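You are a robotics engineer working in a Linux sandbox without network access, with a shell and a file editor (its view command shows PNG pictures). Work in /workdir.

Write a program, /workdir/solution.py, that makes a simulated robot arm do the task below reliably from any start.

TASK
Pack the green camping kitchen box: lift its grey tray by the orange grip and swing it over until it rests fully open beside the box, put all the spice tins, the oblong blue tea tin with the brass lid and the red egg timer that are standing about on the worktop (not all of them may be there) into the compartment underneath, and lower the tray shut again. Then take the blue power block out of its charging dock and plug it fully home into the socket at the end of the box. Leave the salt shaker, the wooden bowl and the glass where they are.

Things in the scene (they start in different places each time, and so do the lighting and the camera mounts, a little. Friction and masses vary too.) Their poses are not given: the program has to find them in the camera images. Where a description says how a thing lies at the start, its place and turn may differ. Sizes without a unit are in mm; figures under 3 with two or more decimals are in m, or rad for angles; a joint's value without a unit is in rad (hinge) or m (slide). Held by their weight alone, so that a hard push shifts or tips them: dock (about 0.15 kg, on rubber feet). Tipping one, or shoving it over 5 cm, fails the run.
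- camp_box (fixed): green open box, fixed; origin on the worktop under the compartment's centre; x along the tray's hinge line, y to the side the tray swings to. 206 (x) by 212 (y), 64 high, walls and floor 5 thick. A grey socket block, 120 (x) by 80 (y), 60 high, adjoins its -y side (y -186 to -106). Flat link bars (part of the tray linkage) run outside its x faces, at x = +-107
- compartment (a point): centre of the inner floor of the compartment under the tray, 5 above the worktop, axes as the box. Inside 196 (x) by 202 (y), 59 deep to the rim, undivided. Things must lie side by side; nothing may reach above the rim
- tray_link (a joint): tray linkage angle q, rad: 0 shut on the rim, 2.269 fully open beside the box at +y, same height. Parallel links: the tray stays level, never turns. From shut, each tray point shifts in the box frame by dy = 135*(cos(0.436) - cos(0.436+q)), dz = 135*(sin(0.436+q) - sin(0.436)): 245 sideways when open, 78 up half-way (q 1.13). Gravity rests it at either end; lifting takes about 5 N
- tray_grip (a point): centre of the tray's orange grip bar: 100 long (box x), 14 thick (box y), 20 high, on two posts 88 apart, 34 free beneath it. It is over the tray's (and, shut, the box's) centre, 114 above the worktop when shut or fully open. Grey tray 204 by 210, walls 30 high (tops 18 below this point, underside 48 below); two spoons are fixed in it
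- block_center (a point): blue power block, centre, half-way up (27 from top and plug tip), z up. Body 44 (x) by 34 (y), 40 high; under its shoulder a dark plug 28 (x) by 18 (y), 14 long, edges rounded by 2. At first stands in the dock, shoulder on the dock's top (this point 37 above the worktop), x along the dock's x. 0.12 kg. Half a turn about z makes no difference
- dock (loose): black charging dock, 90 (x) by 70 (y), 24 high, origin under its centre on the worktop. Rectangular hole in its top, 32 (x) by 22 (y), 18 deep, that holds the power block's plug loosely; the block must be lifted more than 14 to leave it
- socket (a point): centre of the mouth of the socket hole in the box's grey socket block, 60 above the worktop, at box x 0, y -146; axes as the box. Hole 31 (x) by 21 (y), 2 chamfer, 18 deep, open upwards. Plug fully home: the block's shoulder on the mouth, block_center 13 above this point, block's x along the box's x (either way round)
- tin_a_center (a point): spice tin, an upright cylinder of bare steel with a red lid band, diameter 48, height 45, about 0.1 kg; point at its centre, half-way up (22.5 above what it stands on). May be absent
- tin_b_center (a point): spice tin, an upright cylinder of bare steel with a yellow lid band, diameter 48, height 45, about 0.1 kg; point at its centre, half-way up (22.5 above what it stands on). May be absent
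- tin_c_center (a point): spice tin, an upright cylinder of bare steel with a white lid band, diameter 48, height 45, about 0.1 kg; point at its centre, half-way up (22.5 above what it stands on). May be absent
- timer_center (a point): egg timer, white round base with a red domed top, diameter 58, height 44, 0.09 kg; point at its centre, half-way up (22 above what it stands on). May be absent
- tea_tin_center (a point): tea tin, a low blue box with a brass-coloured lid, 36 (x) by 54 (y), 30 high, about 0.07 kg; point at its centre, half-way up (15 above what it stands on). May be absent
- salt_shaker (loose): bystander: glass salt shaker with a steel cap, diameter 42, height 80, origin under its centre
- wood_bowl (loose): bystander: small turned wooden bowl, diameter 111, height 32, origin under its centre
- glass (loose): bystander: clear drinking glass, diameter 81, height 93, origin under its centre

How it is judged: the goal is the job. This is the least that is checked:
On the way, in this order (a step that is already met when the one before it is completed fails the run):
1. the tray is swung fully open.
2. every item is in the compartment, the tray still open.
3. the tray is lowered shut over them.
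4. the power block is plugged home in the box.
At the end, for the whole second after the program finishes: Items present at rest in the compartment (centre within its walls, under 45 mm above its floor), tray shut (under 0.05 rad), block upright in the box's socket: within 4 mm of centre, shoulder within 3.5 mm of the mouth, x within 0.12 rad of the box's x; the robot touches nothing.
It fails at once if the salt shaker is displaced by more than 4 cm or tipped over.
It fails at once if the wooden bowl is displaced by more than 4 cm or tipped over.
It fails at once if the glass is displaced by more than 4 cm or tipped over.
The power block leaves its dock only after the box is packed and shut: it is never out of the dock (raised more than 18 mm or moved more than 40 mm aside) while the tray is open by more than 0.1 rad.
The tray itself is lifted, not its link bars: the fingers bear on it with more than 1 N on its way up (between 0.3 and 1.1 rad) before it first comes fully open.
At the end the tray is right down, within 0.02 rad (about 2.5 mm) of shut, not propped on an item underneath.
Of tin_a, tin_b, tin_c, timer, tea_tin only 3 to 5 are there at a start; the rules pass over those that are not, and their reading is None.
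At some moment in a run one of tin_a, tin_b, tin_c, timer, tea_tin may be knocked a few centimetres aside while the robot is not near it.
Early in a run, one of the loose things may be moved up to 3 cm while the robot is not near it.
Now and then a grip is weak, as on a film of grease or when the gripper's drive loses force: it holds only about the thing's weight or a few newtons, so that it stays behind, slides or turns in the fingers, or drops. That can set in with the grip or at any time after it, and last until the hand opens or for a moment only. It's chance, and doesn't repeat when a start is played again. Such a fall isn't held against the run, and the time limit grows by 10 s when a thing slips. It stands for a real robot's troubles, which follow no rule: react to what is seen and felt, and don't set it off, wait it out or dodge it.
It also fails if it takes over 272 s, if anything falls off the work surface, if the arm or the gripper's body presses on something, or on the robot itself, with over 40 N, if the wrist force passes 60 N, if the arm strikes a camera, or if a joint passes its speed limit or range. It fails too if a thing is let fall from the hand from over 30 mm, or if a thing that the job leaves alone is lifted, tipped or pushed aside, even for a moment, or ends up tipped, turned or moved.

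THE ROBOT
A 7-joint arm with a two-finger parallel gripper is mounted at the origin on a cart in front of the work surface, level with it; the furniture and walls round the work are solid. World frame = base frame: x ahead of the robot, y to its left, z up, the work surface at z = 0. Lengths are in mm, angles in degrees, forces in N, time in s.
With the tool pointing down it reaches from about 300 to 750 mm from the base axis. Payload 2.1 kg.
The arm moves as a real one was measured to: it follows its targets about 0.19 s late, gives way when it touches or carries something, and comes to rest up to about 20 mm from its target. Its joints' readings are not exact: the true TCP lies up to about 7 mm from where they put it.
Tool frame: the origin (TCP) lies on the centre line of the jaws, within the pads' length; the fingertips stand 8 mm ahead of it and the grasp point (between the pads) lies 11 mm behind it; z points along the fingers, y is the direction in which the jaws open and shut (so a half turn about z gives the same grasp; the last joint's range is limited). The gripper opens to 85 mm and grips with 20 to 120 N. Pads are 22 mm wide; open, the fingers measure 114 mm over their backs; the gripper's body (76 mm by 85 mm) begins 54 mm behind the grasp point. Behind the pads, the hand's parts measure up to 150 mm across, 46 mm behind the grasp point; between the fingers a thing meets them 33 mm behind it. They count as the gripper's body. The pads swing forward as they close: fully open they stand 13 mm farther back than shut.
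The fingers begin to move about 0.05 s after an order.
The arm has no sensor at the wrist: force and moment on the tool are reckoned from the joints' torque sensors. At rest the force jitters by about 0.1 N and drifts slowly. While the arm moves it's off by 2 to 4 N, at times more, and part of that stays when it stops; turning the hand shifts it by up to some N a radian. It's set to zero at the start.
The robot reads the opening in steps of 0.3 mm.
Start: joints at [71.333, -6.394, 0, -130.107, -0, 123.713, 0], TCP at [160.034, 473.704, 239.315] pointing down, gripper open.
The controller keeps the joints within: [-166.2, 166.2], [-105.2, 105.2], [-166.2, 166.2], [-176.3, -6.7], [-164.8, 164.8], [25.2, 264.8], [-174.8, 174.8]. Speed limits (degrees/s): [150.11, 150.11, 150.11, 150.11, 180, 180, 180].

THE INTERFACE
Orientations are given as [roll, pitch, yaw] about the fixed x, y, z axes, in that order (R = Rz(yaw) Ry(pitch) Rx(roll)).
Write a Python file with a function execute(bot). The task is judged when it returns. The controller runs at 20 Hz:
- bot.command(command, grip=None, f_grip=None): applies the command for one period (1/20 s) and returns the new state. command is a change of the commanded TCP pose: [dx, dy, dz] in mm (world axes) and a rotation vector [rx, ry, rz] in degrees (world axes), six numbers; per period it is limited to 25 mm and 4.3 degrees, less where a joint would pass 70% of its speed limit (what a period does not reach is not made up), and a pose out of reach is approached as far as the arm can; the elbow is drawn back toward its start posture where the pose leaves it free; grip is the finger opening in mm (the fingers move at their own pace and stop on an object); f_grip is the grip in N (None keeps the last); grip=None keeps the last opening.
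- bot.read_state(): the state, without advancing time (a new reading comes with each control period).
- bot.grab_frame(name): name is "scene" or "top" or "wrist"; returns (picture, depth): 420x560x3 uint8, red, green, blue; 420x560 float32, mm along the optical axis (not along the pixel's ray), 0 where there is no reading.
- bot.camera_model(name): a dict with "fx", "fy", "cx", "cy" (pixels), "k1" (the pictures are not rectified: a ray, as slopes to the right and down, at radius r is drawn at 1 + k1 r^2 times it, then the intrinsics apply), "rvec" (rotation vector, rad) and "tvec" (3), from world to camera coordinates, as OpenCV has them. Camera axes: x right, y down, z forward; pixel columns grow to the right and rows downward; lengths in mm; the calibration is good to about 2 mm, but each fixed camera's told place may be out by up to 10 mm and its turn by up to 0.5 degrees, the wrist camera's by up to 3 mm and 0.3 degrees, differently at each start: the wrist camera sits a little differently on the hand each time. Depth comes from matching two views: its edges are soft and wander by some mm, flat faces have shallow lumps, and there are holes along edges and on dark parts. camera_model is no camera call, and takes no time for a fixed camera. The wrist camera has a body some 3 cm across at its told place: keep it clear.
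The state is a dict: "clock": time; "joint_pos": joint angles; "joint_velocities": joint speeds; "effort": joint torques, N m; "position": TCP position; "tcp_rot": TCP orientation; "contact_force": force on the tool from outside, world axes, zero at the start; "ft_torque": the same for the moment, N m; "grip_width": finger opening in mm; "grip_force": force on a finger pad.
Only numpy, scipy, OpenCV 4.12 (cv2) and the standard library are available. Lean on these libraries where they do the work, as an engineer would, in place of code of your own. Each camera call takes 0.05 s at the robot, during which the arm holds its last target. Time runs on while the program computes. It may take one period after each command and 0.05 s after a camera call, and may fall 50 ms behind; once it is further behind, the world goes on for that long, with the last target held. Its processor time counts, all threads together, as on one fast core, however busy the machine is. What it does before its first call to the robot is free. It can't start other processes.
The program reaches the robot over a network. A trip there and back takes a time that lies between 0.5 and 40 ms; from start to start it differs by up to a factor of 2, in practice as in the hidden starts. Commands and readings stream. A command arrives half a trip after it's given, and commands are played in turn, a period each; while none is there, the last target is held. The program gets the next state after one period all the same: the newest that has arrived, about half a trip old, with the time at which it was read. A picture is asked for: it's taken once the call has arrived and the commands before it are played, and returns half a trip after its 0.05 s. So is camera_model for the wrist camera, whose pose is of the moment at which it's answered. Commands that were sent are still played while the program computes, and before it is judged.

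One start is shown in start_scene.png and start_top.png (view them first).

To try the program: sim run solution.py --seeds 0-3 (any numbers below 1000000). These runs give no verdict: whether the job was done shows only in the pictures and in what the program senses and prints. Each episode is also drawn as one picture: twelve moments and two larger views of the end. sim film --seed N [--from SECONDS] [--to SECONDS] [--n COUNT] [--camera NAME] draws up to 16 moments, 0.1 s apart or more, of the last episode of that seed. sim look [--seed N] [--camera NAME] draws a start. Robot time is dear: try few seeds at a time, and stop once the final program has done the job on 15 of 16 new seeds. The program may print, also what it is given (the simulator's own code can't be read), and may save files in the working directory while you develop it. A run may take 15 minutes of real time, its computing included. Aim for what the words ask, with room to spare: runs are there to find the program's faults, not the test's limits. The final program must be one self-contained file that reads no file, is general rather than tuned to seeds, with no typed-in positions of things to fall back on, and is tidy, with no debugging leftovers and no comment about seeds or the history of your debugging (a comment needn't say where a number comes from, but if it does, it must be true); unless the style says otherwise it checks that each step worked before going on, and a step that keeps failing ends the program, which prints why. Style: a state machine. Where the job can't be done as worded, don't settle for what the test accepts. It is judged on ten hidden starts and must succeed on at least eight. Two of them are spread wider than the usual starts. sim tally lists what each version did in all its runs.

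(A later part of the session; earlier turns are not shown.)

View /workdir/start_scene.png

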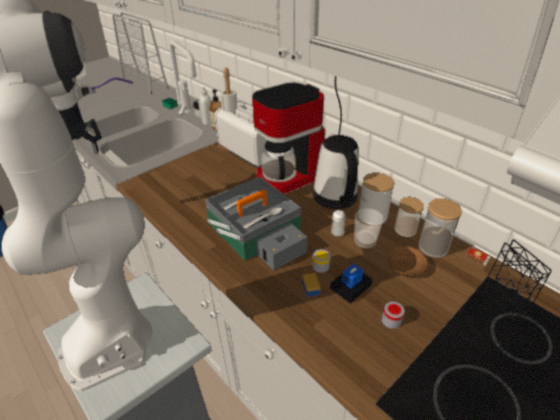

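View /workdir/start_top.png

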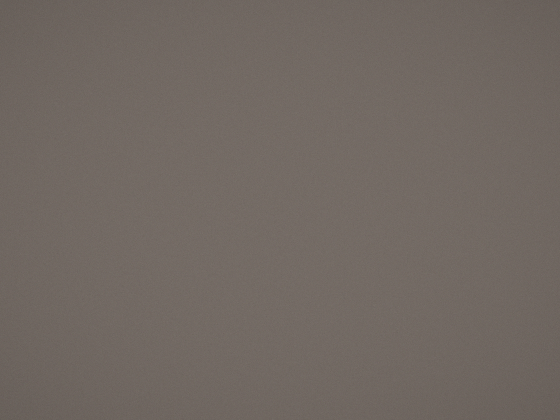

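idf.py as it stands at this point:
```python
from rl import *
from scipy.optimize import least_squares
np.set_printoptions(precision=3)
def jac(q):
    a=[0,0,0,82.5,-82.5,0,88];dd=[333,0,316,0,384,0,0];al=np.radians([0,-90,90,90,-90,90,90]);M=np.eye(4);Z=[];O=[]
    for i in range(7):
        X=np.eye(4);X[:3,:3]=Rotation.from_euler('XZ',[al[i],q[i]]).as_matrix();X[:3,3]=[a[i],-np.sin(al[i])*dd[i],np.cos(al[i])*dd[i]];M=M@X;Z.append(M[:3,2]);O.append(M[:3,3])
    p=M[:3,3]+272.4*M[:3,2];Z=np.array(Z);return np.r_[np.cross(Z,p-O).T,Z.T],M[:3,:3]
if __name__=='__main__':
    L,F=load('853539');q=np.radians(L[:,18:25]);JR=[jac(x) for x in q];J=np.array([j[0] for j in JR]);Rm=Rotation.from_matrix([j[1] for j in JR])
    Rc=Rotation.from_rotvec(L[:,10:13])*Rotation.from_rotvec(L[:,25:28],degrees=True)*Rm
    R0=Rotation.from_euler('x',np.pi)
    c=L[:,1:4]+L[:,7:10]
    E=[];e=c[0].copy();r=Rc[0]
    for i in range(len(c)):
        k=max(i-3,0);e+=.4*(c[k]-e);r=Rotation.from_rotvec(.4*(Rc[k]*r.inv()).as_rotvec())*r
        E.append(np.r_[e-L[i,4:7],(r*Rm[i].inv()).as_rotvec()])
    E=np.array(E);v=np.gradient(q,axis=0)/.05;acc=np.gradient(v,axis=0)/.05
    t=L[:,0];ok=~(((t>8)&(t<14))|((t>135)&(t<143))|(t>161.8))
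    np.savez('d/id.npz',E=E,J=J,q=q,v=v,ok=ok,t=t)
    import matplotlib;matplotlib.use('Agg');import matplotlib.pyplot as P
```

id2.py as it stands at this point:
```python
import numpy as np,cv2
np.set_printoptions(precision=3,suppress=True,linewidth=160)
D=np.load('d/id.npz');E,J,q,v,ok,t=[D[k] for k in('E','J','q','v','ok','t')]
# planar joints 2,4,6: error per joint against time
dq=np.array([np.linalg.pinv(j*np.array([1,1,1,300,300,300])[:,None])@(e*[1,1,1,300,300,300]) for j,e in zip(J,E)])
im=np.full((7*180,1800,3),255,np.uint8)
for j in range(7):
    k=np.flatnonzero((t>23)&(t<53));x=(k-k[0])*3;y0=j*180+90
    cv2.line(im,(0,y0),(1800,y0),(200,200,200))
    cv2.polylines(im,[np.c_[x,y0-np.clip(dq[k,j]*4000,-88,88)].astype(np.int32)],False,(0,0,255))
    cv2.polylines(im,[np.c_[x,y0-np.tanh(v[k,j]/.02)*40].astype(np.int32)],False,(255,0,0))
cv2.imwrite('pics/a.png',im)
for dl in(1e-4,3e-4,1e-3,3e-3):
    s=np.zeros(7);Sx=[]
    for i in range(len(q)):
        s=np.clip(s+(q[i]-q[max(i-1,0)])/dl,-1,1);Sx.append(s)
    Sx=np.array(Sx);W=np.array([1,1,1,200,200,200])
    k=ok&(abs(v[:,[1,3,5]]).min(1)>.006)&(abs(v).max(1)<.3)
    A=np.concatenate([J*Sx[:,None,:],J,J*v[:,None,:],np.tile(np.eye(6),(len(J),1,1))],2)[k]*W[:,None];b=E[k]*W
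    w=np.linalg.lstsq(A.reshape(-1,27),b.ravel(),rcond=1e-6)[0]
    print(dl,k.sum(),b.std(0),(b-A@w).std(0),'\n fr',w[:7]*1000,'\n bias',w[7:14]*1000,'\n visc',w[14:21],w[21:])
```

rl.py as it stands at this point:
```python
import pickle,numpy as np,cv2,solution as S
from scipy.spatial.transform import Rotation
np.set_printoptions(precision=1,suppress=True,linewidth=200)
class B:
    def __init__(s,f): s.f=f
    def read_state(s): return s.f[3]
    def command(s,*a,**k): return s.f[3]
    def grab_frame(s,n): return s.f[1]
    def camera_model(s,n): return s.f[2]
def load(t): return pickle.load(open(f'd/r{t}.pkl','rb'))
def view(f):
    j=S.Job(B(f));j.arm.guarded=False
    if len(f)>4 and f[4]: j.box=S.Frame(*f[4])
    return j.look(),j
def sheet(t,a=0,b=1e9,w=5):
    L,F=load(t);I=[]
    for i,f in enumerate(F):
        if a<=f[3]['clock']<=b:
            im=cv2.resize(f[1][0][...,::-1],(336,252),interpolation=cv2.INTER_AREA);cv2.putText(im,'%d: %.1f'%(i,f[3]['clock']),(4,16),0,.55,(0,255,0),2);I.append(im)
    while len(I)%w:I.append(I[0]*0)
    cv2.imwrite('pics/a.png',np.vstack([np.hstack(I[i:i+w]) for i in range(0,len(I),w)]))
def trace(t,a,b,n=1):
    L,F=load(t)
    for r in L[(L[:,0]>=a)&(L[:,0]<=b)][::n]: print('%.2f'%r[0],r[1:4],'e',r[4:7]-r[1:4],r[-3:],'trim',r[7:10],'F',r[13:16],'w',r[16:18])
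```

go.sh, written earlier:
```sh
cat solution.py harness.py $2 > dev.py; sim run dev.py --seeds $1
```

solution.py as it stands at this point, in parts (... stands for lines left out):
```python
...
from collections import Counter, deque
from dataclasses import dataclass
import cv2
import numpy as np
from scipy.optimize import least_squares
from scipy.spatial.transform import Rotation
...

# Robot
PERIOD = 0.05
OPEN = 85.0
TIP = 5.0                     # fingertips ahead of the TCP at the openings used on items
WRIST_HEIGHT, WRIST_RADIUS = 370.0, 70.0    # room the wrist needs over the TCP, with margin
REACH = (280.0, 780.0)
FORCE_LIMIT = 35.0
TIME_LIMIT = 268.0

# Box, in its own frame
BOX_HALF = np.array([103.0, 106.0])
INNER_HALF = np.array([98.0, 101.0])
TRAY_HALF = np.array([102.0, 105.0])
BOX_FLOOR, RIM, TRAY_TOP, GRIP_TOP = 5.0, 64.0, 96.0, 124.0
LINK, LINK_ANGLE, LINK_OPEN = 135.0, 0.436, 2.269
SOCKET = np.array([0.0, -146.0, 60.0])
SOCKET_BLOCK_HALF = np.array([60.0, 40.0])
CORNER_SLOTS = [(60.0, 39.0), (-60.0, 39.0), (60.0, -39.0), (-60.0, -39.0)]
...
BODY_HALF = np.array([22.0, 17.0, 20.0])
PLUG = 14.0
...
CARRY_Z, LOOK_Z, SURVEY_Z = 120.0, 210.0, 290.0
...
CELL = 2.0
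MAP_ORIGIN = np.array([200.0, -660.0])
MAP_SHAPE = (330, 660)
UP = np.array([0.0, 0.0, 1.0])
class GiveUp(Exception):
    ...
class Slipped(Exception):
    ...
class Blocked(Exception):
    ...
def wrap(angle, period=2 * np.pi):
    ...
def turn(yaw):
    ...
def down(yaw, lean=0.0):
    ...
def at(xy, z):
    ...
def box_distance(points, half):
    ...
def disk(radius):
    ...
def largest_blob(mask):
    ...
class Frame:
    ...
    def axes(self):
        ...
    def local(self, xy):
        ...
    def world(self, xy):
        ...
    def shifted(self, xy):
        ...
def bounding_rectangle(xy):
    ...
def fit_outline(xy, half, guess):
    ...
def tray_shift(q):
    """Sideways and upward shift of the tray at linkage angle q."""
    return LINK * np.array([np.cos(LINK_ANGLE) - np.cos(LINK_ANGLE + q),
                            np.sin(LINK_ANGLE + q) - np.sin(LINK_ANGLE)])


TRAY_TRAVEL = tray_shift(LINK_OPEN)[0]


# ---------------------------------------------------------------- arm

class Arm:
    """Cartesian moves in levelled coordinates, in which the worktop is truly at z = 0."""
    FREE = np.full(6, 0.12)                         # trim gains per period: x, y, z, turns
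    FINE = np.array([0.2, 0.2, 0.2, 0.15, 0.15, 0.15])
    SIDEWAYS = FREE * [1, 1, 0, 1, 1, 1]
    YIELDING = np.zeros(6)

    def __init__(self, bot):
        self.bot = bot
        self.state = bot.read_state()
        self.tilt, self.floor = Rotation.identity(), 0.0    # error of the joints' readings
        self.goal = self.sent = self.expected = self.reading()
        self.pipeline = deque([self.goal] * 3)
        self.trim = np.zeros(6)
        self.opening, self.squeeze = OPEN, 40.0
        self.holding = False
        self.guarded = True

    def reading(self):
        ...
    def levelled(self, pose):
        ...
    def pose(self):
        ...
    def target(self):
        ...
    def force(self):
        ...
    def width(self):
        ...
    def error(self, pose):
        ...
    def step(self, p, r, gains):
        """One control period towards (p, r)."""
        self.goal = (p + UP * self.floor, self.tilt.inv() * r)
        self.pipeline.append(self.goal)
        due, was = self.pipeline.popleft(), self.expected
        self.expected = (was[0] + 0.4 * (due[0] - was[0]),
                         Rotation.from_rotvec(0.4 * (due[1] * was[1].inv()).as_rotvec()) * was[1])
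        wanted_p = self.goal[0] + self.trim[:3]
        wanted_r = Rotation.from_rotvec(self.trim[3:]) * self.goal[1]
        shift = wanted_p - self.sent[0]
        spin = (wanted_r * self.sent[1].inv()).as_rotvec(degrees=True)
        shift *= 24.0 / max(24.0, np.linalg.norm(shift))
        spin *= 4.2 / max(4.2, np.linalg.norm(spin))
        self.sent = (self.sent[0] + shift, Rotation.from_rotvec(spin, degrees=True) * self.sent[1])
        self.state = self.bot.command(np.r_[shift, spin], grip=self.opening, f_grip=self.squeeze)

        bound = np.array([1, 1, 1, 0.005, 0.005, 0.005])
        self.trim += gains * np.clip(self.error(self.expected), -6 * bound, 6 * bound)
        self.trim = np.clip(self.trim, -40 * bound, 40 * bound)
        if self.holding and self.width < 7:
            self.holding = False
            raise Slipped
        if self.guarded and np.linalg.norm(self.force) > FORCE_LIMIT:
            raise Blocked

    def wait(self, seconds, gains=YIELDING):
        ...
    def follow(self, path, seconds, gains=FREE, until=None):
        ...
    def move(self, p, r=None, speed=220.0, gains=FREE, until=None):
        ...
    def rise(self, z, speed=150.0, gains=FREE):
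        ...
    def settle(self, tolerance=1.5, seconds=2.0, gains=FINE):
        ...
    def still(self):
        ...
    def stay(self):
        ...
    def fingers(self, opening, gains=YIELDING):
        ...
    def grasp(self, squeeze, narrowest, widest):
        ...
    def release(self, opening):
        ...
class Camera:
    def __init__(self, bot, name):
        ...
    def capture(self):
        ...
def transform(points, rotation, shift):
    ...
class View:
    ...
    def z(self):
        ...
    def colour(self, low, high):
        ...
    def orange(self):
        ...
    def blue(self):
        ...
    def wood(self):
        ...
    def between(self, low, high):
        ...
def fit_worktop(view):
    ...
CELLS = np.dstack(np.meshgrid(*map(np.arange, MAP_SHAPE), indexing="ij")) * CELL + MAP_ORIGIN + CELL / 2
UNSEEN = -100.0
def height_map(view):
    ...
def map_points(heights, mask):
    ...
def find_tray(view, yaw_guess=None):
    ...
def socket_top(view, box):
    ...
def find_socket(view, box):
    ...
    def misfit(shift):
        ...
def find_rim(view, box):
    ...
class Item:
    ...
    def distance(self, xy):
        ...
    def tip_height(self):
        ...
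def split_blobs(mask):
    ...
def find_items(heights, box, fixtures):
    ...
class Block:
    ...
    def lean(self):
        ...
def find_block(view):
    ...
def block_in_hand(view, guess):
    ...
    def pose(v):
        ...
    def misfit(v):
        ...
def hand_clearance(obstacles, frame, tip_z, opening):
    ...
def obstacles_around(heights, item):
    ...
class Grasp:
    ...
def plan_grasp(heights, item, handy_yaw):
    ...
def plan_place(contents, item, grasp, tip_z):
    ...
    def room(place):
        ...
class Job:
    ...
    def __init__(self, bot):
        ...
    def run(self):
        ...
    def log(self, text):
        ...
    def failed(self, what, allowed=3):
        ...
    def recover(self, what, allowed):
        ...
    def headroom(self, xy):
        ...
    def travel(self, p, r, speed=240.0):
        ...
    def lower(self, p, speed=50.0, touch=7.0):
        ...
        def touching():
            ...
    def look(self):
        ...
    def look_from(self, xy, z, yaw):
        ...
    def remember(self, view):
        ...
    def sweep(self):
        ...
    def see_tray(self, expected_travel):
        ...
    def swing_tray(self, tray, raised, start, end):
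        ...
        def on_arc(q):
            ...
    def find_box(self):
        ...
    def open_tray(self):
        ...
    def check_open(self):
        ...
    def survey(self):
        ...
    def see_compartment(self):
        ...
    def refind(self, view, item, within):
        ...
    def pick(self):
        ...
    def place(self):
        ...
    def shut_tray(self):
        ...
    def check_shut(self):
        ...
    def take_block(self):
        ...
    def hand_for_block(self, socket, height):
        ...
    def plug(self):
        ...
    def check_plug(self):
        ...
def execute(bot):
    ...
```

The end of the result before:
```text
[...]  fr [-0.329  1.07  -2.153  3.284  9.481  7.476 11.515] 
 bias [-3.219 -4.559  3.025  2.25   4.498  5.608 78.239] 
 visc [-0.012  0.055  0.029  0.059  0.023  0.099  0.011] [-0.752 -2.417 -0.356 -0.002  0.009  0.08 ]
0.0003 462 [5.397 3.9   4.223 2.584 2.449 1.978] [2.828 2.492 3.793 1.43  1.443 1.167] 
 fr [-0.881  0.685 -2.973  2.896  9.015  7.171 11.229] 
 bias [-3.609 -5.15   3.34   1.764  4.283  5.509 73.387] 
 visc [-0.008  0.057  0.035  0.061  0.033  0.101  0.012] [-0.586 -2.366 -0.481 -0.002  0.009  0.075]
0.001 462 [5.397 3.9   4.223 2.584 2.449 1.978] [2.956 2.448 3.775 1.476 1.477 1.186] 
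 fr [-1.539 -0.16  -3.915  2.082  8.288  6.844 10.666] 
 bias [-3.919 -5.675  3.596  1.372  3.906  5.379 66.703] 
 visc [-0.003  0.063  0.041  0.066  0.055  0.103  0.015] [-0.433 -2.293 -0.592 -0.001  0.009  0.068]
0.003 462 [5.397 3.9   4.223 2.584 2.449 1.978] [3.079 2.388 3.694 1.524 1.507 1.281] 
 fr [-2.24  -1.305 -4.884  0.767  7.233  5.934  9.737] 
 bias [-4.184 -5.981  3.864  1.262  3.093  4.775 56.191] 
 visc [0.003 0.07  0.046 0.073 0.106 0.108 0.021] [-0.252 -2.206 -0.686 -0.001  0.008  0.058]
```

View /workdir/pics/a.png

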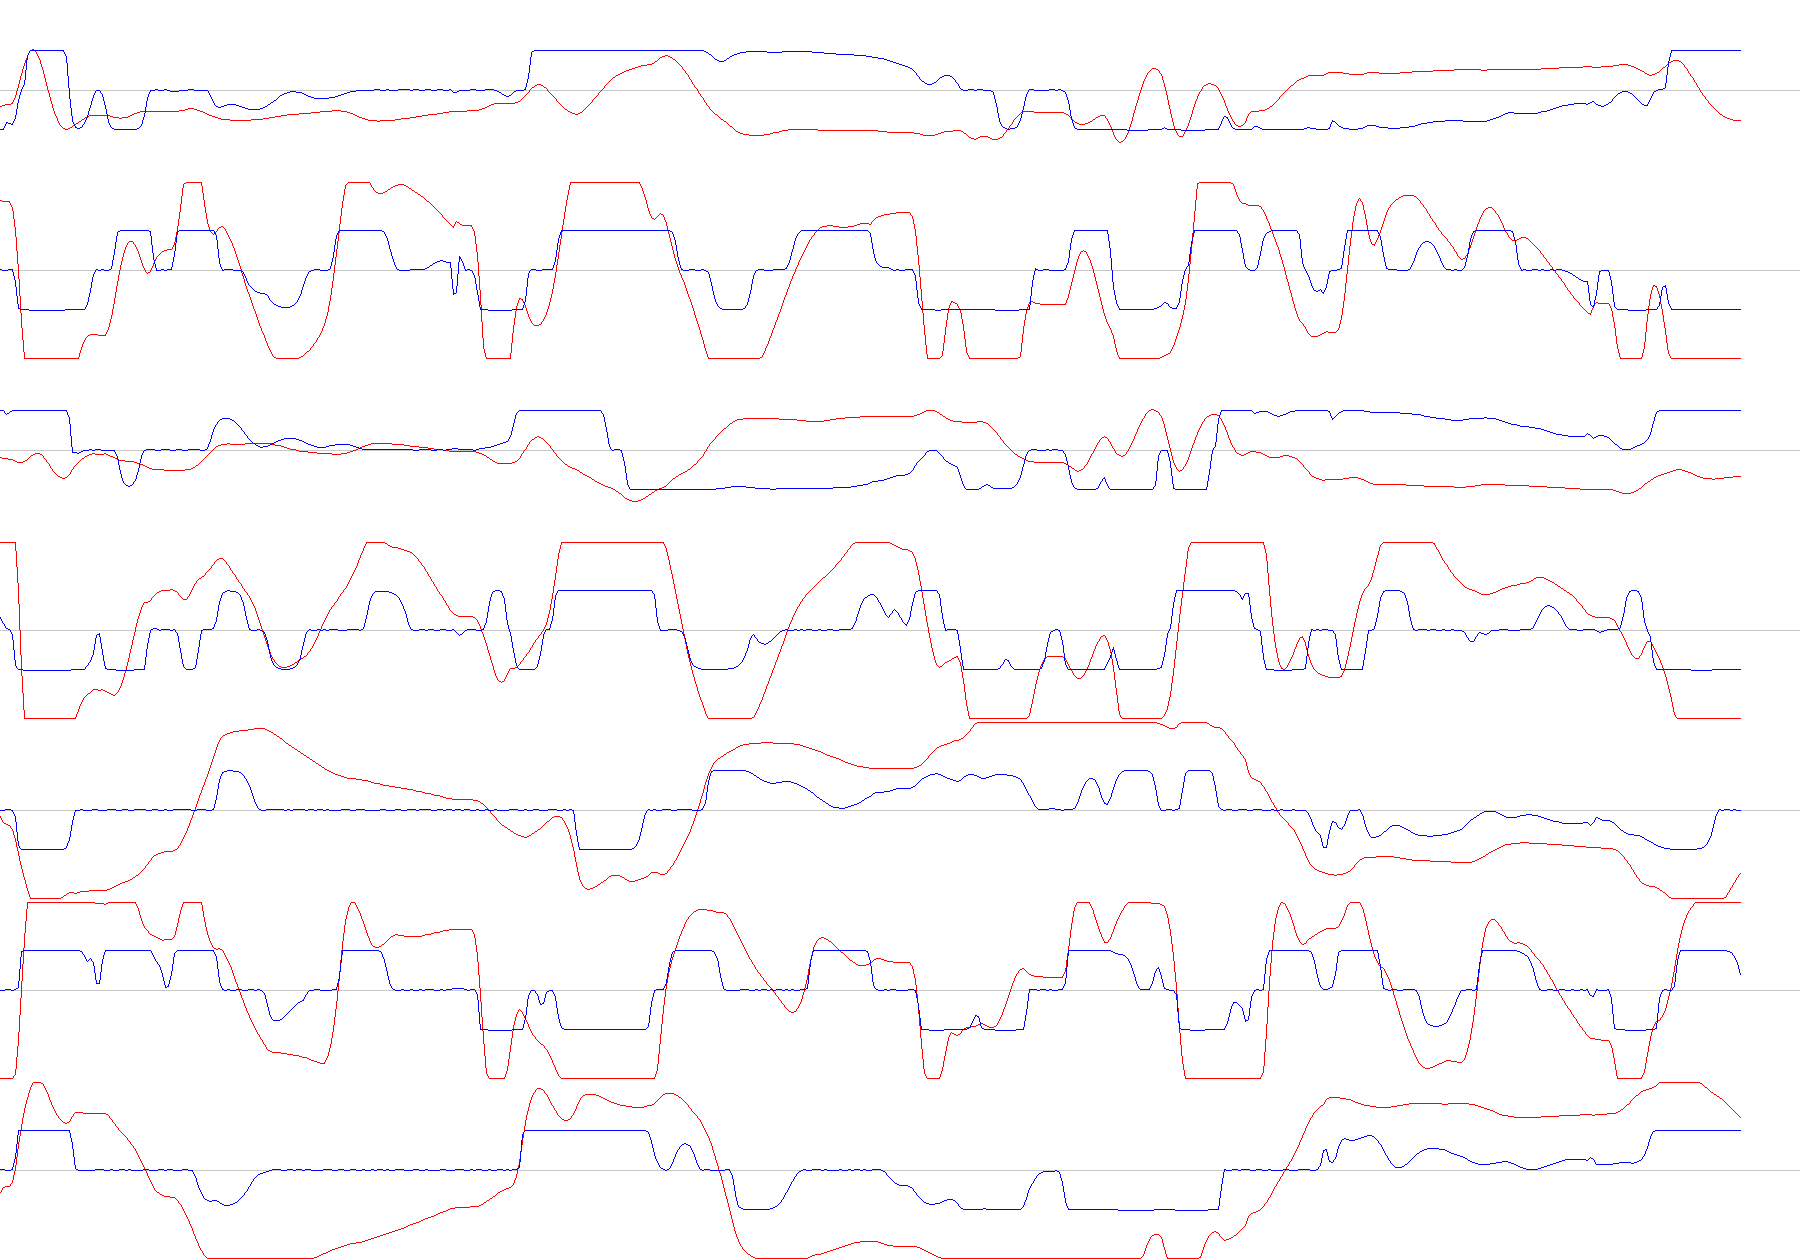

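```bash
cd /workdir; cat > id3.py <<'E'
from idf import *
np.set_printoptions(precision=3)
L,F=load('853539');q=np.radians(L[:,18:25]);JR=[jac(x) for x in q];J=np.array([j[0] for j in JR]);Rm=Rotation.from_matrix([j[1] for j in JR])
Rc=Rotation.from_rotvec(L[:,10:13])*Rotation.from_rotvec(L[:,25:28],degrees=True)*Rm
c=L[:,1:4]+L[:,7:10];t=L[:,0];ok=~(((t>8)&(t<14))|((t>135)&(t<143))|(t>161.8))
gap=np.convolve(np.r_[0,np.diff(t)]>.07,np.ones(9),'same')>0
v=np.gradient(q,axis=0)/.05;acc=np.gradient(v,axis=0)/.05
Js=J.copy();Js[:,:3]/=1000
W=np.array([1000,1000,1000,200,200,200])
def data(d):
    i=np.maximum(np.arange(len(c))-int(d),0);i2=np.maximum(i-1,0);f=d-int(d)
    return (1-f)*np.c_[(c[i]-L[:,4:7])/1000,(Rc[i]*Rm.inv()).as_rotvec()]+f*np.c_[(c[i2]-L[:,4:7])/1000,(Rc[i2]*Rm.inv()).as_rotvec()]
k=ok&~gap&(abs(v[:,[1,3,5]]).min(1)>.004)&(abs(v).max(1)<.4)
s=np.zeros(7);Sx=[]
for i in range(len(q)):
    s=np.where(abs(v[i])>.003,np.sign(v[i]),s);Sx.append(s)
Sx=np.array(Sx)
for name,kx,off in(('kq',0,0),('hyb flange',1,.165),('hyb tcp',1,0),('hyb half',.5,.165)):
  Jf=Js.copy();z=Rm.apply([0,0,1.]);Jf[:,:3]+=np.cross(Js[:,3:].transpose(0,2,1),(-off*z)[:,None,:]).transpose(0,2,1)
  K=np.diag([40,30,50,25,35,25,10.])+kx*Jf.transpose(0,2,1)@np.diag([750,750,750,15,15,15.])@Jf
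  Dx=Jf.transpose(0,2,1)@np.diag([37,37,37,2,2,2.])@Jf
  C=Js@np.linalg.inv(K)
  for d in(0,.5,1,1.5,2):
    E=data(d)
    A=np.concatenate([C*Sx[:,None,:],C,C*v[:,None,:],C*acc[:,None,:],C@Dx@v[...,None],np.tile(np.eye(6),(len(J),1,1))],2)[k]*W[:,None];b=E[k]*W
    w=np.linalg.lstsq(A.reshape(-1,35),b.ravel(),rcond=1e-4)[0];print(name,d,k.sum(),(b-A@w).std(0),w[:7])
    if d==1:print('   ',w[7:14],w[14:21],w[21:28],w[28:],sep='\n   ')
E
python3 id3.py
```

```text
kq 0 612 [3.15  2.873 4.056 1.799 1.56  1.566] [0.142 0.318 0.063 0.175 0.138 0.204 0.074]
kq 0.5 612 [2.832 2.328 3.278 1.71  1.44  1.503] [0.115 0.273 0.045 0.16  0.165 0.213 0.079]
kq 1 612 [2.567 1.891 2.647 1.629 1.342 1.461] [0.089 0.228 0.028 0.145 0.193 0.222 0.084]
   
   [-0.211 -0.293  0.284 -0.03   0.006  0.176  0.874]
   [ 9.249  7.511 12.079  7.152 10.38   5.575  2.27 ]
   [0.605 0.59  0.871 0.472 0.104 0.478 0.116]
   [-0.145 -0.002 -0.003 -0.002  0.001  0.012  0.086]
kq 1.5 612 [2.355 1.672 2.246 1.561 1.274 1.428] [0.072 0.19  0.017 0.133 0.215 0.229 0.088]
kq 2 612 [2.202 1.583 2.089 1.5   1.227 1.409] [0.055 0.152 0.007 0.122 0.238 0.236 0.092]
hyb flange 0 612 [4.123 4.267 6.906 2.73  2.281 3.236] [3.653 3.07  0.814 1.874 0.485 0.631 0.191]
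hyb flange 0.5 612 [3.598 3.548 5.792 2.44  2.058 2.898] [3.149 2.7   0.684 1.794 0.506 0.62  0.199]
hyb flange 1 612 [3.103 2.903 4.761 2.163 1.849 2.57 ] [2.646 2.33  0.554 1.713 0.527 0.608 0.207]
   
   [ 0.774 -3.363  0.616  1.32  -0.225  1.177 -1.032]
   [-0.914  9.631  0.067  9.454  0.064  2.653  0.763]
   [ 6.679  4.263 10.313  1.845  0.216 -0.225  0.121]
   [ 2.581  0.001 -0.003 -0.002 -0.002  0.02  -0.042]
hyb flange 1.5 612 [2.641 2.402 3.881 1.918 1.672 2.241] [2.214 1.998 0.449 1.637 0.542 0.596 0.215]
hyb flange 2 612 [2.221 2.003 3.14  1.692 1.517 1.927] [1.783 1.665 0.344 1.561 0.556 0.584 0.223]
hyb tcp 0 612 [4.018 4.048 7.041 3.726 3.851 3.591] [2.341 3.002 0.545 1.389 0.537 0.977 0.196]
hyb tcp 0.5 612 [3.664 3.365 5.925 3.278 3.501 3.215] [1.962 2.634 0.416 1.351 0.549 0.913 0.202]
hyb tcp 1 612 [3.361 2.777 4.893 2.842 3.173 2.85 ] [1.583 2.266 0.286 1.313 0.561 0.849 0.208]
   
   [ 0.168 -4.797  0.004  3.2    0.107  1.202 -0.101]
   [-0.662  7.862 -0.027  7.508  0.064  3.735  0.792]
   [ 4.51   4.116 10.489  1.662 -0.099  0.061  0.192]
   [ 2.702  0.002 -0.002 -0.005 -0.     0.014 -0.004]
hyb tcp 1.5 612 [3.095 2.354 4.026 2.457 2.884 2.487] [1.269 1.936 0.194 1.276 0.571 0.792 0.215]
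hyb tcp 2 612 [2.887 2.06  3.3   2.094 2.626 2.14 ] [0.955 1.606 0.102 1.239 0.581 0.734 0.222]
hyb half 0 612 [3.643 3.871 5.964 2.175 1.501 2.167] [1.32  2.079 0.82  1.16  0.403 0.548 0.149]
hyb half 0.5 612 [3.163 3.194 4.939 1.99  1.35  1.954] [1.121 1.829 0.694 1.099 0.423 0.538 0.155]
hyb half 1 612 [2.715 2.598 4.006 1.815 1.215 1.758] [0.922 1.578 0.569 1.038 0.442 0.529 0.16 ]
   
   [-0.046 -2.012  0.331  0.644  0.085  0.782 -0.363]
   [11.871  7.813 -0.466  8.303  0.382  3.143  1.414]
   [ 4.318  2.825  5.55   1.266  0.191 -0.037  0.125]
   [ 1.156  0.    -0.003 -0.003 -0.003  0.018 -0.02 ]
hyb half 1.5 612 [2.304 2.159 3.239 1.663 1.106 1.575] [0.779 1.354 0.472 0.984 0.457 0.519 0.165]
hyb half 2 612 [1.938 1.831 2.636 1.524 1.018 1.414] [0.637 1.129 0.376 0.929 0.472 0.51  0.17 ]
```

```bash
cd /workdir; cat > id2.py <<'E'
import numpy as np,cv2
np.set_printoptions(precision=1,suppress=True,linewidth=160)
D=np.load('d/id.npz');E,J,q,v,ok,t=[D[k] for k in('E','J','q','v','ok','t')]
dq=np.array([np.linalg.pinv(j)@e for j,e in zip(J,E)])*1000
slow=np.convolve(abs(v[:,[1,3,5]]).max(1)>.07,np.ones(7),'same')==0
for j in range(7):
  for sg in(1,-1):
    k=ok&slow&(v[:,j]*sg>.004)&(v[:,j]*sg<.05);print(j+1,sg,k.sum(),np.percentile(dq[k,j],[10,25,50,75,90]))
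  k=ok&slow&(abs(v[:,j])<.001);print('    stuck',k.sum(),np.percentile(dq[k,j],[2,10,50,90,98]))
# lag per joint in fast moves
for j in range(7):
    k=ok&(abs(v[:,j])>.02);a=np.gradient(v[:,j])/.05
    A=np.c_[np.sign(v[k,j]),v[k,j],a[k],np.ones(k.sum())];w=np.linalg.lstsq(A,dq[k,j],rcond=None)[0];print(j+1,w,(dq[k,j]-A@w).std().round(1))
E
python3 id2.py
```

```text
1 1 229 [-10.5  -9.2  -6.5  -3.8   1.4]
1 -1 435 [-7.5 -4.8  1.8  4.9  5.8]
    stuck 87 [-13.2  -7.5  -5.3  -0.8   0.4]
2 1 151 [ 3.9  8.4 14.4 19.2 21.5]
2 -1 167 [-27.2 -23.9 -21.4 -15.7  -7.1]
    stuck 586 [-23.8 -18.5   0.   17.5  20.1]
3 1 422 [-10.   -8.9  -6.6  -1.2   0.8]
3 -1 259 [-5.6  1.   2.9  6.4  7.8]
    stuck 76 [-5.2 -3.1  0.   5.9  7.2]
4 1 228 [11.6 16.4 21.2 26.9 36.3]
4 -1 164 [-26.7 -22.9 -18.9  -9.3  -3. ]
    stuck 471 [-18.4 -13.8   8.3  26.4  36.4]
5 1 174 [10.6 14.6 17.8 20.9 23.6]
5 -1 290 [-14.7 -13.   -9.1  -7.2   5. ]
    stuck 410 [-15.2 -11.5   4.9  23.2  27.3]
6 1 139 [10.1 14.2 19.3 21.5 22.3]
6 -1 90 [-27.6 -24.1 -19.7 -17.8 -15.7]
    stuck 705 [-26.8 -20.   -0.1  14.6  19.3]
7 1 236 [-1.3 10.1 13.7 16.6 18.7]
7 -1 99 [-31.4 -28.4 -24.8 -20.1 -19.1]
    stuck 480 [-28.9 -26.6  -7.3  11.7  14.2]
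1 [-0.6  3.7  3.8 -2.7] 5.4
2 [11.2 67.2  3.3 -5. ] 10.9
3 [-2.4  0.9  4.5 -1.4] 4.9
4 [13.1 65.1 -4.4  1.5] 14.8
5 [16.3 27.4 -1.6  3.6] 6.3
6 [17.1 14.1  0.6 -1.4] 8.7
7 [20.5  0.3  3.6 -4.7] 6.4
```

```bash
cd /workdir; python3 - <<'E'
s=open('solution.py').read()
def R(a,b):
    global s
    assert s.count(a)==1,a
    s=s.replace(a,b)
R("FORCE_LIMIT = 35.0\n","""LINKS = [(0, 333, 0), (0, 0, -90), (0, 316, 90), (82.5, 0, 90),    # modified DH: a, d, alpha in degrees
         (-82.5, 384, -90), (0, 0, 90), (88, 272.4, 90)]
STICTION = np.array([4, 18, 4, 19, 14, 19, 19]) * 1e-3    # a joint stays put within this of its target
FORCE_LIMIT = 35.0
""")
R('''class Arm:
''','''def jacobian(joints):
    """TCP shift and turn per unit turn of each joint."""
    origin, axes, origins, hinges = np.zeros(3), np.eye(3), [], []
    for (a, d, alpha), q in zip(LINKS, joints):
        ca, sa, c, s = np.cos(np.radians(alpha)), np.sin(np.radians(alpha)), np.cos(q), np.sin(q)
        origin = origin + axes @ [a, -sa * d, ca * d]
        axes = axes @ np.array([[c, -s, 0], [s * ca, c * ca, -sa], [s * sa, c * sa, ca]])
        origins.append(origin)
        hinges.append(axes[:, 2])
    return np.r_[np.cross(hinges, origin - np.array(origins)).T, np.transpose(hinges)]


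class Arm:
''')
R("""    FREE = np.full(6, 0.12)                         # trim gains per period: x, y, z, turns
    FINE = np.array([0.2, 0.2, 0.2, 0.15, 0.15, 0.15])
    SIDEWAYS = FREE * [1, 1, 0, 1, 1, 1]
""","""    PUSH, EPS = 0.75, 0.003
    FREE = np.full(6, 0.08)                         # trim gains per period: x, y, z, turns
    FINE = np.full(6, 0.12)
""")
R("        self.trim = np.zeros(6)\n","        self.trim, self.push = np.zeros(6), np.zeros(7)\n")
R("""        wanted_p = self.goal[0] + self.trim[:3]
        wanted_r = Rotation.from_rotvec(self.trim[3:]) * self.goal[1]
""","""        # Lead each joint by most of its stiction, the way it has yet to go.
        motion = jacobian(np.radians(self.state["joint_pos"]))
        to_go = np.linalg.lstsq(motion, self.error(self.goal), rcond=None)[0]
        self.push += 0.6 * (self.PUSH * STICTION * np.clip(to_go / self.EPS, -1, 1) - self.push)
        lead = self.trim + motion @ self.push
        wanted_p = self.goal[0] + lead[:3]
        wanted_r = Rotation.from_rotvec(lead[3:]) * self.goal[1]
""")
R("was[0] + 0.4 * (due","was[0] + 0.35 * (due");R("Rotation.from_rotvec(0.4 * (due","Rotation.from_rotvec(0.35 * (due")
R("        self.trim += gains * np.clip(","        speed = np.linalg.norm(self.expected[0] - was[0]) / PERIOD\n        self.trim += gains / (1 + (speed / 50) ** 2) * np.clip(")
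open('solution.py','w').write(s)
E
cat > x1.py <<'E'
class JOB(Job):
    def run(s):
        a=s.arm;s.scene.capture()
        a.move(np.array([430,0,230.]),down(0))
        for P,E_ in((.75,.003),(.75,.007),(.5,.004),(.95,.006)):
            a.PUSH,a.EPS=P,E_;print(P,E_,a.state['clock'])
            a.move(np.array([560,-250,130.]),down(-.3));a.move(np.array([560,-250,110.]));a.wait(1.2,a.FINE)
            a.move(np.array([560,-250,85.]),speed=40);a.wait(.8,a.FINE)
            a.move(np.array([560,-250,130.]));a.move(np.array([420,-100,130.]),down(.2));a.wait(1.2,a.FINE)
E
sh go.sh 7 x1.py | tee o.txt; T=$(grep -o 'tag [0-9]*' o.txt|cut -c5-); python3 -c "
from rl import *
L,F=load('$T')
for r in L[L[:,0]>3.5][::3]:
    if np.abs(r[4:7]-r[1:4]).max()<25: print('%.2f'%r[0],r[3],r[4:7]-r[1:4],r[-3:],r[7:10])"
```

```text
seed 7: ran (30.4 s)
  peaks (forces smoothed over 0.04 s; joint_speed as a share of its limit): {'wrist_N': 1.55, 'joint_speed': 0.39}
  printed:
    0.75 0.003 2.6083
    0.75 0.007 9.5583
    0.5 0.004 16.0583
    0.95 0.006 22.5583
    tag 829429 box None
seed 7 drawn, picture: /workdir/pics/film_6_7.png
1 run
3.96 130.31438950533786 [-22.2  24.1  14.2] [ 0.4  0.5 -1.4] [ 0.3  0.6 -0.1]
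4.11 125.0 [-13.4   6.6   5.8] [ 0.7 -0.2 -0.4] [ 0.4  0.6 -0.1]
4.26 111.3397459621556 [-7.6  2.9 11.2] [ 0.6 -0.6 -0.4] [0.8 0.8 0.3]
4.41 110.0 [-4.5  5.   5.2] [ 0.4 -0.7 -0.7] [1.3 0.6 0.8]
4.56 110.0 [-1.8  5.1 -0.3] [ 0.3 -0.4 -0.7] [ 1.8 -0.2  1.2]
4.71 110.0 [-0.6  4.6 -1.6] [ 0.  -0.2 -0.6] [ 2.2 -1.7  2.1]
4.86 110.0 [-1.3  2.9 -2.2] [-0.3 -0.1 -0.3] [ 2.4 -3.2  2.8]
5.01 110.0 [-2.  -0.3 -2.1] [-0.5  0.1  0.3] [ 3.  -3.8  3.7]
5.16 110.0 [ 0.6 -2.3  0.3] [-0.2  0.3  0.2] [ 3.5 -3.4  4.2]
5.31 110.0 [ 4.1 -1.   2.2] [0.1 0.4 0.1] [ 2.8 -2.7  3.8]
5.46 110.0 [3.2 1.4 0.4] [ 0.   0.1 -0.1] [ 1.4 -2.6  3.2]
5.61 108.56820032066513 [1.8 0.8 0.5] [-0.  -0.1 -0.3] [ 0.5 -3.1  3.2]
5.76 101.93256108803169 [ 0.5 -1.3  6.6] [-0.2 -0.  -0.1] [ 0.2 -3.1  3.5]
5.91 93.06743891196831 [-4.1  0.3 10.4] [-0.7 -0.5  0.4] [ 0.3 -2.9  3.6]
6.06 86.43179967933489 [-7.5  4.7  5.8] [-0.9 -1.1  0.2] [ 1.  -3.1  4.1]
6.21 85.0 [-4.8  5.9 -1. ] [-0.4 -0.8 -0.5] [ 1.7 -3.7  4.7]
6.36 85.0 [-0.7  3.2 -0.6] [-0.1 -0.  -0.4] [ 2.4 -5.   5.9]
6.51 85.0 [ 0.6 -2.   1.8] [-0.   0.4  0.6] [ 2.4 -5.4  6.1]
6.66 85.0 [-0.5 -4.   1.6] [0.1 0.2 0.4] [ 2.3 -4.3  5.6]
6.81 85.0 [-1.3  0.6 -0.6] [ 0.1 -0.4 -0.5] [ 2.7 -3.3  5.2]
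6.96 85.0 [ 0.2  4.9 -1.6] [-0.1 -0.4 -0.4] [ 3.  -4.2  5.7]
7.11 96.25 [  2.4   1.5 -10.8] [0.  0.2 0.4] [ 2.8 -5.4  6. ]
7.41 130.0 [  4.2  -6.  -20.1] [0.6 0.7 0.1] [ 1.9 -5.   5.6]
7.56 130.0 [ 14.7 -12.5   1.5] [0.5 0.9 1.6] [ 1.7 -4.8  5.4]
8.46 130.0 [17.7 -5.4  2.5] [-0.3 -0.9  1.8] [ 0.7 -4.6  4.5]
8.61 130.0 [3.4 2.1 4.1] [-0.2 -0.6  0.2] [ 0.4 -5.   4.3]
8.76 130.0 [-0.4  2.1  4.4] [-0.1 -0.3  0.1] [ 0.6 -6.1  3.2]
8.91 130.0 [-4.2  0.5  1.5] [-0.2 -0.6  0.3] [ 1.2 -6.8  1.9]
9.06 130.0 [-7.   0.2 -3. ] [-0.3 -0.9  0.3] [ 3.2 -7.   2. ]
9.21 130.0 [-1.6 -1.1 -1.6] [-0.1  0.1  0.3] [ 5.1 -7.   3.1]
9.36 130.0 [ 4.2 -2.5  2.3] [0.1 0.8 0.3] [ 4.9 -6.4  3.2]
9.51 130.0 [ 5.  -2.7  3.1] [0.1 0.9 0.3] [ 3.1 -5.4  2.1]
9.66 130.0 [-5.7  3.  -1. ] [-0.1 -0.1 -0.5] [ 2.  -4.7  1.4]
10.56 128.6602540378444 [-23.1  11.9   6.2] [ 0.8  0.6 -3. ] [ 3.6 -4.8  2. ]
10.71 115.0 [-8.1 -2.1 13.3] [ 0.8  0.3 -0.6] [ 3.8 -4.6  2. ]
10.86 110.0 [-3.8 -3.3  9.5] [ 0.6 -0.1 -0.1] [ 4.  -4.1  2.1]
11.01 110.0 [-0.7 -1.5  1.4] [ 0.6 -0.1 -0.4] [ 4.2 -3.6  2.4]
11.16 110.0 [ 0.8  0.3 -1.6] [ 0.5 -0.1 -0.6] [ 4.1 -3.4  3. ]
11.31 110.0 [ 0.8  0.2 -1.7] [ 0.5 -0.1 -0.6] [ 3.8 -3.5  3.8]
11.46 110.0 [ 0.8 -1.3 -1.2] [ 0.5  0.  -0.4] [ 3.5 -3.4  4.5]
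11.61 110.0 [ 0.9 -2.2 -0.7] [ 0.4  0.1 -0.2] [ 3.2 -2.8  4.8]
11.76 110.0 [ 0.5 -1.4 -0.9] [ 0.2  0.1 -0.1] [ 2.9 -2.1  5.1]
11.91 110.0 [ 0.4 -0.3 -1.1] [ 0.1 -0.  -0.1] [ 2.8 -1.7  5.4]
12.06 109.63677271782565 [ 0.7  0.2 -0.5] [ 0.   0.  -0.2] [ 2.6 -1.7  5.8]
12.21 104.60080933413946 [0.8 0.  5. ] [ 0.   0.1 -0.1] [ 2.4 -1.7  6. ]
12.36 95.99329149680847 [ 0.1 -0.1 12.7] [-0.1  0.  -0.1] [ 2.2 -1.7  5.9]
12.51 88.14361564786124 [-4.4  1.7 12.2] [-0.4 -0.7 -0.1] [ 2.4 -1.8  5.7]
12.66 85.0 [-6.7  3.   3.5] [-0.6 -1.2 -0.1] [ 3.  -2.   5.9]
12.81 85.0 [-4.7  2.5 -2.8] [-0.5 -0.8 -0.1] [ 4.1 -2.6  6.9]
12.96 85.0 [-1.   0.9 -1.3] [-0.2 -0.2 -0.1] [ 5.2 -3.2  8.2]
13.11 85.0 [ 4.4 -1.6  3.5] [ 0.1  0.6 -0. ] [ 4.9 -3.2  8.3]
13.26 85.0 [ 5.  -2.   4.7] [0.2 0.7 0. ] [ 3.1 -2.5  6.8]
13.41 85.0 [ 0.7 -0.1  0.8] [-0.1  0.2  0. ] [ 1.7 -2.   5.4]
13.56 90.264000029823 [-3.1  1.9 -7.9] [-0.3 -0.2  0. ] [ 1.9 -2.2  5.6]
13.86 128.64308396768294 [  7.2  -1.9 -25. ] [0.1 0.9 0.1] [ 2.5 -2.6  6.3]
14.01 130.0 [13.6 -6.7 -1.1] [0.1 1.2 0.9] [ 2.2 -2.5  6.1]
15.06 130.0 [6.6 1.6 4.3] [-0.  -0.8  0.8] [ 0.9 -2.6  5. ]
15.21 130.0 [-0.   2.4  5. ] [-0.  -0.5  0.5] [ 0.9 -3.6  4.1]
15.36 130.0 [-3.   0.3  3.3] [-0.1 -0.5  0.6] [ 1.5 -4.5  2.6]
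15.51 130.0 [-6.7 -0.6 -1.1] [-0.2 -0.9  0.4] [ 3.2 -4.5  1.9]
15.66 130.0 [-3.7 -1.4 -2.1] [-0.1 -0.3  0.2] [ 5.2 -4.2  2.6]
15.81 130.0 [ 2.4 -2.7  1.3] [0.2 0.6 0.2] [ 5.9 -3.6  3. ]
15.96 130.0 [ 5.2 -2.7  3.4] [0.2 0.9 0.1] [ 4.5 -2.6  2.2]
16.11 130.0 [0.8 0.  1.4] [ 0.1  0.3 -0.2] [ 2.9 -1.8  1.1]
16.26 130.0 [-17.6  16.   -2.3] [-0.1 -0.3 -3. ] [ 2.9 -1.7  1.1]
17.16 120.0 [-11.6   4.   10.8] [ 0.4  0.7 -1.6] [ 3.9 -1.9  1.3]
17.31 110.0 [-4.  -0.6 13.1] [ 0.3  0.4 -0.5] [ 4.1 -1.7  1.3]
17.46 110.0 [-3.6  0.3  3.3] [ 0.  -0.2 -0.3] [ 4.4 -1.5  1.5]
17.61 110.0 [-1.8  1.2 -1.2] [-0.  -0.2 -0.3] [ 5.  -1.5  2.1]
17.76 110.0 [-0.5  1.  -0.7] [ 0.  -0.1 -0.3] [ 5.4 -1.9  2.8]
17.91 110.0 [1.2 0.3 0.9] [ 0.1  0.1 -0.3] [ 5.4 -2.2  3. ]
18.06 110.0 [1.8 0.1 1.4] [ 0.1  0.2 -0.3] [ 4.9 -2.3  2.6]
18.21 110.0 [ 1.6 -0.   1. ] [ 0.1  0.2 -0.2] [ 4.2 -2.3  2.2]
18.36 110.0 [ 0.8 -0.1 -0.3] [ 0.1  0.  -0.1] [ 3.8 -2.3  1.9]
18.51 110.0 [ 0.5 -0.2 -0.7] [ 0.   0.  -0.1] [ 3.5 -2.2  2.1]
18.66 106.85638435213876 [ 0.5 -0.1  2.4] [-0.   0.  -0.1] [ 3.4 -2.1  2.3]
18.81 99.00670850319153 [0.4 0.2 9.8] [-0.1 -0.  -0.1] [ 3.3 -2.1  2.5]
18.96 90.39919066586056 [-2.8  1.7 11.7] [-0.3 -0.6 -0.1] [ 3.4 -2.2  2.4]
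19.11 85.36322728217435 [-4.8  2.6  6. ] [-0.5 -1.  -0. ] [ 3.8 -2.5  2.7]
19.26 85.0 [-4.8  2.5 -2.5] [-0.5 -1.  -0. ] [ 4.5 -2.9  3.4]
19.41 85.0 [-3.   1.7 -4.7] [-0.4 -0.7 -0. ] [ 5.7 -3.5  5.1]
19.56 85.0 [ 1.9 -0.4 -1.1] [-0.   0.2 -0. ] [ 6.2 -3.8  6.6]
19.71 85.0 [ 4.5 -1.6  3.6] [ 0.2  0.6 -0. ] [ 5.1 -3.5  6.5]
19.86 85.0 [ 4.1 -1.4  3.6] [0.2 0.6 0. ] [ 3.4 -2.9  5.1]
20.01 86.35691603231706 [ 0.1  0.4 -1.2] [-0.1  0.1  0. ] [ 2.4 -2.6  4.1]
20.16 103.59291600249406 [ -2.2   1.5 -20.4] [-0.2 -0.1  0. ] [ 2.7 -2.8  4.4]
20.46 130.0 [  8.8  -3.3 -15.4] [0.2 1.  0.4] [ 2.7 -2.9  4.9]
20.61 130.0 [ 22.5 -17.6   4.4] [0.1 1.2 3.2] [ 2.4 -2.8  4.7]
21.51 130.0 [11.8 -1.6  1.8] [-0.2 -1.1  1.6] [ 1.4 -2.7  4. ]
21.66 130.0 [1.7 1.6 3.2] [ 0.  -0.8  0.8] [ 1.2 -3.4  3.7]
21.81 130.0 [-0.4  0.3  3. ] [ 0.1 -0.6  0.7] [ 1.4 -4.2  2.7]
21.96 130.0 [-2.4 -1.5  1.4] [ 0.  -0.6  0.7] [ 1.8 -4.2  1.8]
22.11 130.0 [-5.  -1.7 -1.1] [-0.1 -0.7  0.5] [ 3.1 -3.6  1.6]
22.26 130.0 [-3.5 -1.4 -1.3] [ 0.  -0.3  0.2] [ 4.9 -3.1  2.1]
22.41 130.0 [ 0.6 -0.9  0.3] [ 0.2  0.5 -0.1] [ 5.6 -2.6  2.4]
22.56 130.0 [ 1.6 -0.6  1. ] [ 0.2  0.6 -0.1] [ 5.2 -2.3  2.1]
22.71 130.0 [-7.   7.8  0.9] [ 0.2  0.6 -1.8] [ 4.7 -2.1  1.9]
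23.61 125.0 [-16.    6.8   6.6] [ 0.2  0.6 -1.9] [ 4.8 -1.9  1.4]
23.76 111.3397459621556 [-4.6 -1.4 13.1] [-0.1  0.4 -0. ] [ 4.9 -1.6  1.5]
23.91 110.0 [-1.1 -0.8  5.3] [-0.2  0.1  0. ] [ 5.1 -1.3  1.9]
24.06 110.0 [ 2.2  0.5 -1.2] [-0.1  0.4 -0.2] [ 4.9 -1.1  2.3]
24.21 110.0 [ 1.4  1.3 -4.2] [-0.2  0.2 -0.2] [ 4.2 -1.3  3.7]
24.36 110.0 [ 2.2  1.  -2. ] [-0.1  0.3 -0.2] [ 3.6 -1.8  5.2]
24.51 110.0 [2.7 0.8 2.9] [-0.1  0.5 -0.2] [ 2.7 -2.1  5.3]
24.66 110.0 [1.2 1.6 4. ] [-0.2  0.2 -0.1] [ 1.9 -2.4  4. ]
24.81 110.0 [-1.8  2.8 -0.7] [-0.4 -0.3 -0.1] [ 1.8 -3.2  3. ]
24.96 110.0 [-2.7  2.6 -5. ] [-0.4 -0.6 -0.2] [ 2.7 -4.2  3.9]
25.11 108.56820032066513 [ 3.1 -0.3  0.5] [ 0.1  0.4 -0.1] [ 3.2 -4.9  5.3]
25.26 101.93256108803169 [ 7.3 -2.6 14.3] [ 0.4  1.1 -0. ] [ 2.  -4.6  4.9]
25.41 93.06743891196831 [ 0.1 -0.  14.8] [-0.1  0.1  0. ] [ 0.9 -4.1  3.7]
25.56 86.43179967933489 [-8.3  3.4  3.6] [-0.6 -1.2  0.1] [ 1.3 -4.3  3.8]
25.71 85.0 [-6.4  2.9 -5.1] [-0.4 -0.9  0. ] [ 2.  -4.7  4.5]
25.86 85.0 [ 0.7  0.3 -2.2] [ 0.   0.1 -0. ] [ 2.9 -5.2  5.9]
26.01 85.0 [ 8.5 -3.3  5.7] [ 0.5  1.1 -0. ] [ 1.7 -4.8  6.1]
26.16 85.0 [ 4.4 -2.1  6.1] [0.1 0.4 0. ] [-0.4 -3.7  4. ]
26.31 85.0 [-5.2  1.9 -1.6] [-0.5 -0.8  0. ] [-0.9 -3.4  2.7]
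26.46 85.0 [-8.3  3.5 -5.7] [-0.5 -1.2 -0.1] [ 1.2 -4.4  4.1]
26.61 96.25 [  0.7   0.  -11.6] [ 0.1  0.3 -0.1] [ 2.6 -5.2  5.3]
26.76 118.75 [  9.9  -4.  -22.2] [ 0.6  1.4 -0.1] [ 1.9 -4.9  4.9]
26.91 130.0 [  9.   -3.9 -15.6] [0.4 1.1 0. ] [ 1.6 -4.7  4.6]
27.06 130.0 [ 11.1 -10.6  -0.9] [0.1 0.2 1.7] [ 1.4 -4.5  4.4]
27.96 130.0 [17.8 -5.1  2.1] [ 0.2 -0.8  1.6] [ 0.8 -4.4  3.5]
28.11 130.0 [3.3 2.  3.6] [ 0.4 -0.5  0.2] [ 0.6 -4.8  3.3]
28.26 130.0 [-1.1  0.5  3.7] [ 0.4 -0.2  0.2] [ 0.8 -5.8  2.4]
28.41 130.0 [-5.4 -1.7  0.5] [ 0.2 -0.6  0.4] [ 1.8 -5.9  1.4]
28.56 130.0 [-4.4 -2.5 -2.2] [ 0.1 -0.4  0.4] [ 3.9 -5.2  1.7]
28.71 130.0 [ 1.7 -3.4  0.5] [0.2 0.5 0.2] [ 4.8 -4.2  2.3]
28.86 130.0 [ 5.9 -3.3  3.5] [0.3 0.9 0. ] [ 3.5 -3.   1.6]
29.01 130.0 [ 0.3 -1.2  0.5] [ 0.1 -0.1 -0.1] [ 1.9 -2.   0.6]
```

```bash
cd /workdir; cat > id3.py <<'E'
from idf import *
np.set_printoptions(precision=1)
L,F=load('853539');q=np.radians(L[:,18:25]);JR=[jac(x) for x in q];J=np.array([j[0] for j in JR]);Rm=Rotation.from_matrix([j[1] for j in JR])
Rc=Rotation.from_rotvec(L[:,10:13])*Rotation.from_rotvec(L[:,25:28],degrees=True)*Rm
c=L[:,1:4]+L[:,7:10];t=L[:,0];ok=~(((t>8)&(t<14))|((t>135)&(t<143))|(t>161.8))
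gap=np.convolve(np.r_[0,np.diff(t)]>.07,np.ones(7),'same')>0
v=np.gradient(q,axis=0)/.05;acc=np.gradient(v,axis=0)/.05;Ji=np.linalg.pinv(J)
for d in(0,1,2):
    i=np.maximum(np.arange(len(c))-d,0);E=np.c_[c[i]-L[:,4:7],(Rc[i]*Rm.inv()).as_rotvec()];dq=(Ji@E[...,None])[...,0]*1000
    P=[1,3,5];k=ok&~gap&(abs(v[:,P]).min(1)>.005)
    A=np.c_[np.sign(v[k][:,P]),v[k][:,P],acc[k][:,P],np.ones(k.sum())];w=np.linalg.lstsq(A,dq[k][:,P],rcond=None)[0]
    print(d,k.sum(),(dq[k][:,P]-A@w).std(0));print(w.T)
    for j in(4,6):
        k=ok&~gap&(abs(v[:,j])>.005);A=np.c_[np.sign(v[k,j]),v[k,j],acc[k,j],np.ones(k.sum())];w=np.linalg.lstsq(A,dq[k,j],rcond=None)[0];print(j+1,w,(dq[k,j]-A@w).std().round(1))
    k=ok&~gap&(abs(v[:,[0,2]]).min(1)>.005);A=np.c_[np.sign(v[k][:,[0,2]]),v[k][:,[0,2]],acc[k][:,[0,2]],np.ones(k.sum())];y=dq[k,0]+dq[k,2];w=np.linalg.lstsq(A,y,rcond=None)[0];print('1+3',w,(y-A@w).std().round(1))
E
python3 id3.py
```

```text
0 1119 [ 9.  12.4  7.8]
[[ 18.7   8.    1.7 188.6  59.2  10.9  25.8   8.    9.   -9. ]
 [  9.9  14.9  -6.8  43.9 240.   14.4   5.4  28.9   5.1  -4.2]
 [  5.5  -8.4  21.3 -13.6 -34.6 153.3   4.4  -7.6  14.6   1.3]]
5 [ 12.5 302.5   9.9   4.1] 8.8
7 [ 21.7 211.3  21.5  -5.5] 10.5
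1+3 [  3.9   4.  202.6 150.2  27.3  17.6  -3.5] 4.9
1 1119 [6.2 9.6 5.4]
[[ 15.6   7.4   1.1 180.9  36.7  -1.6  22.4   1.5   3.5  -7.3]
 [  9.7  12.9  -5.   44.8 200.    5.2   3.9  18.3   3.6  -2. ]
 [  2.7  -6.8  18.9  -6.6 -32.1 132.4   6.1  -6.6   7.4   0.6]]
5 [ 12.7 254.5   4.7   4.3] 8.2
7 [ 20.6 168.4  13.6  -5.5] 8.6
1+3 [  2.9   3.  160.7 114.1  19.3  11.9  -3.8] 3.3
2 1119 [4.8 7.8 4.3]
[[ 13.1   6.8   0.6 165.1  16.6 -13.4  18.6  -4.3  -1.4  -6. ]
 [  9.4  11.4  -4.   48.2 153.   -3.3   2.9   8.3   1.8  -0. ]
 [  0.6  -5.6  17.1  -5.1 -25.2 106.6   6.5  -5.    1.5  -0.2]]
5 [ 13.  201.9   0.2   4.4] 7.6
7 [ 19.9 122.9   7.1  -5.4] 7.5
1+3 [  2.4   2.4 114.6  75.5  12.3   7.6  -3.9] 2.6
```

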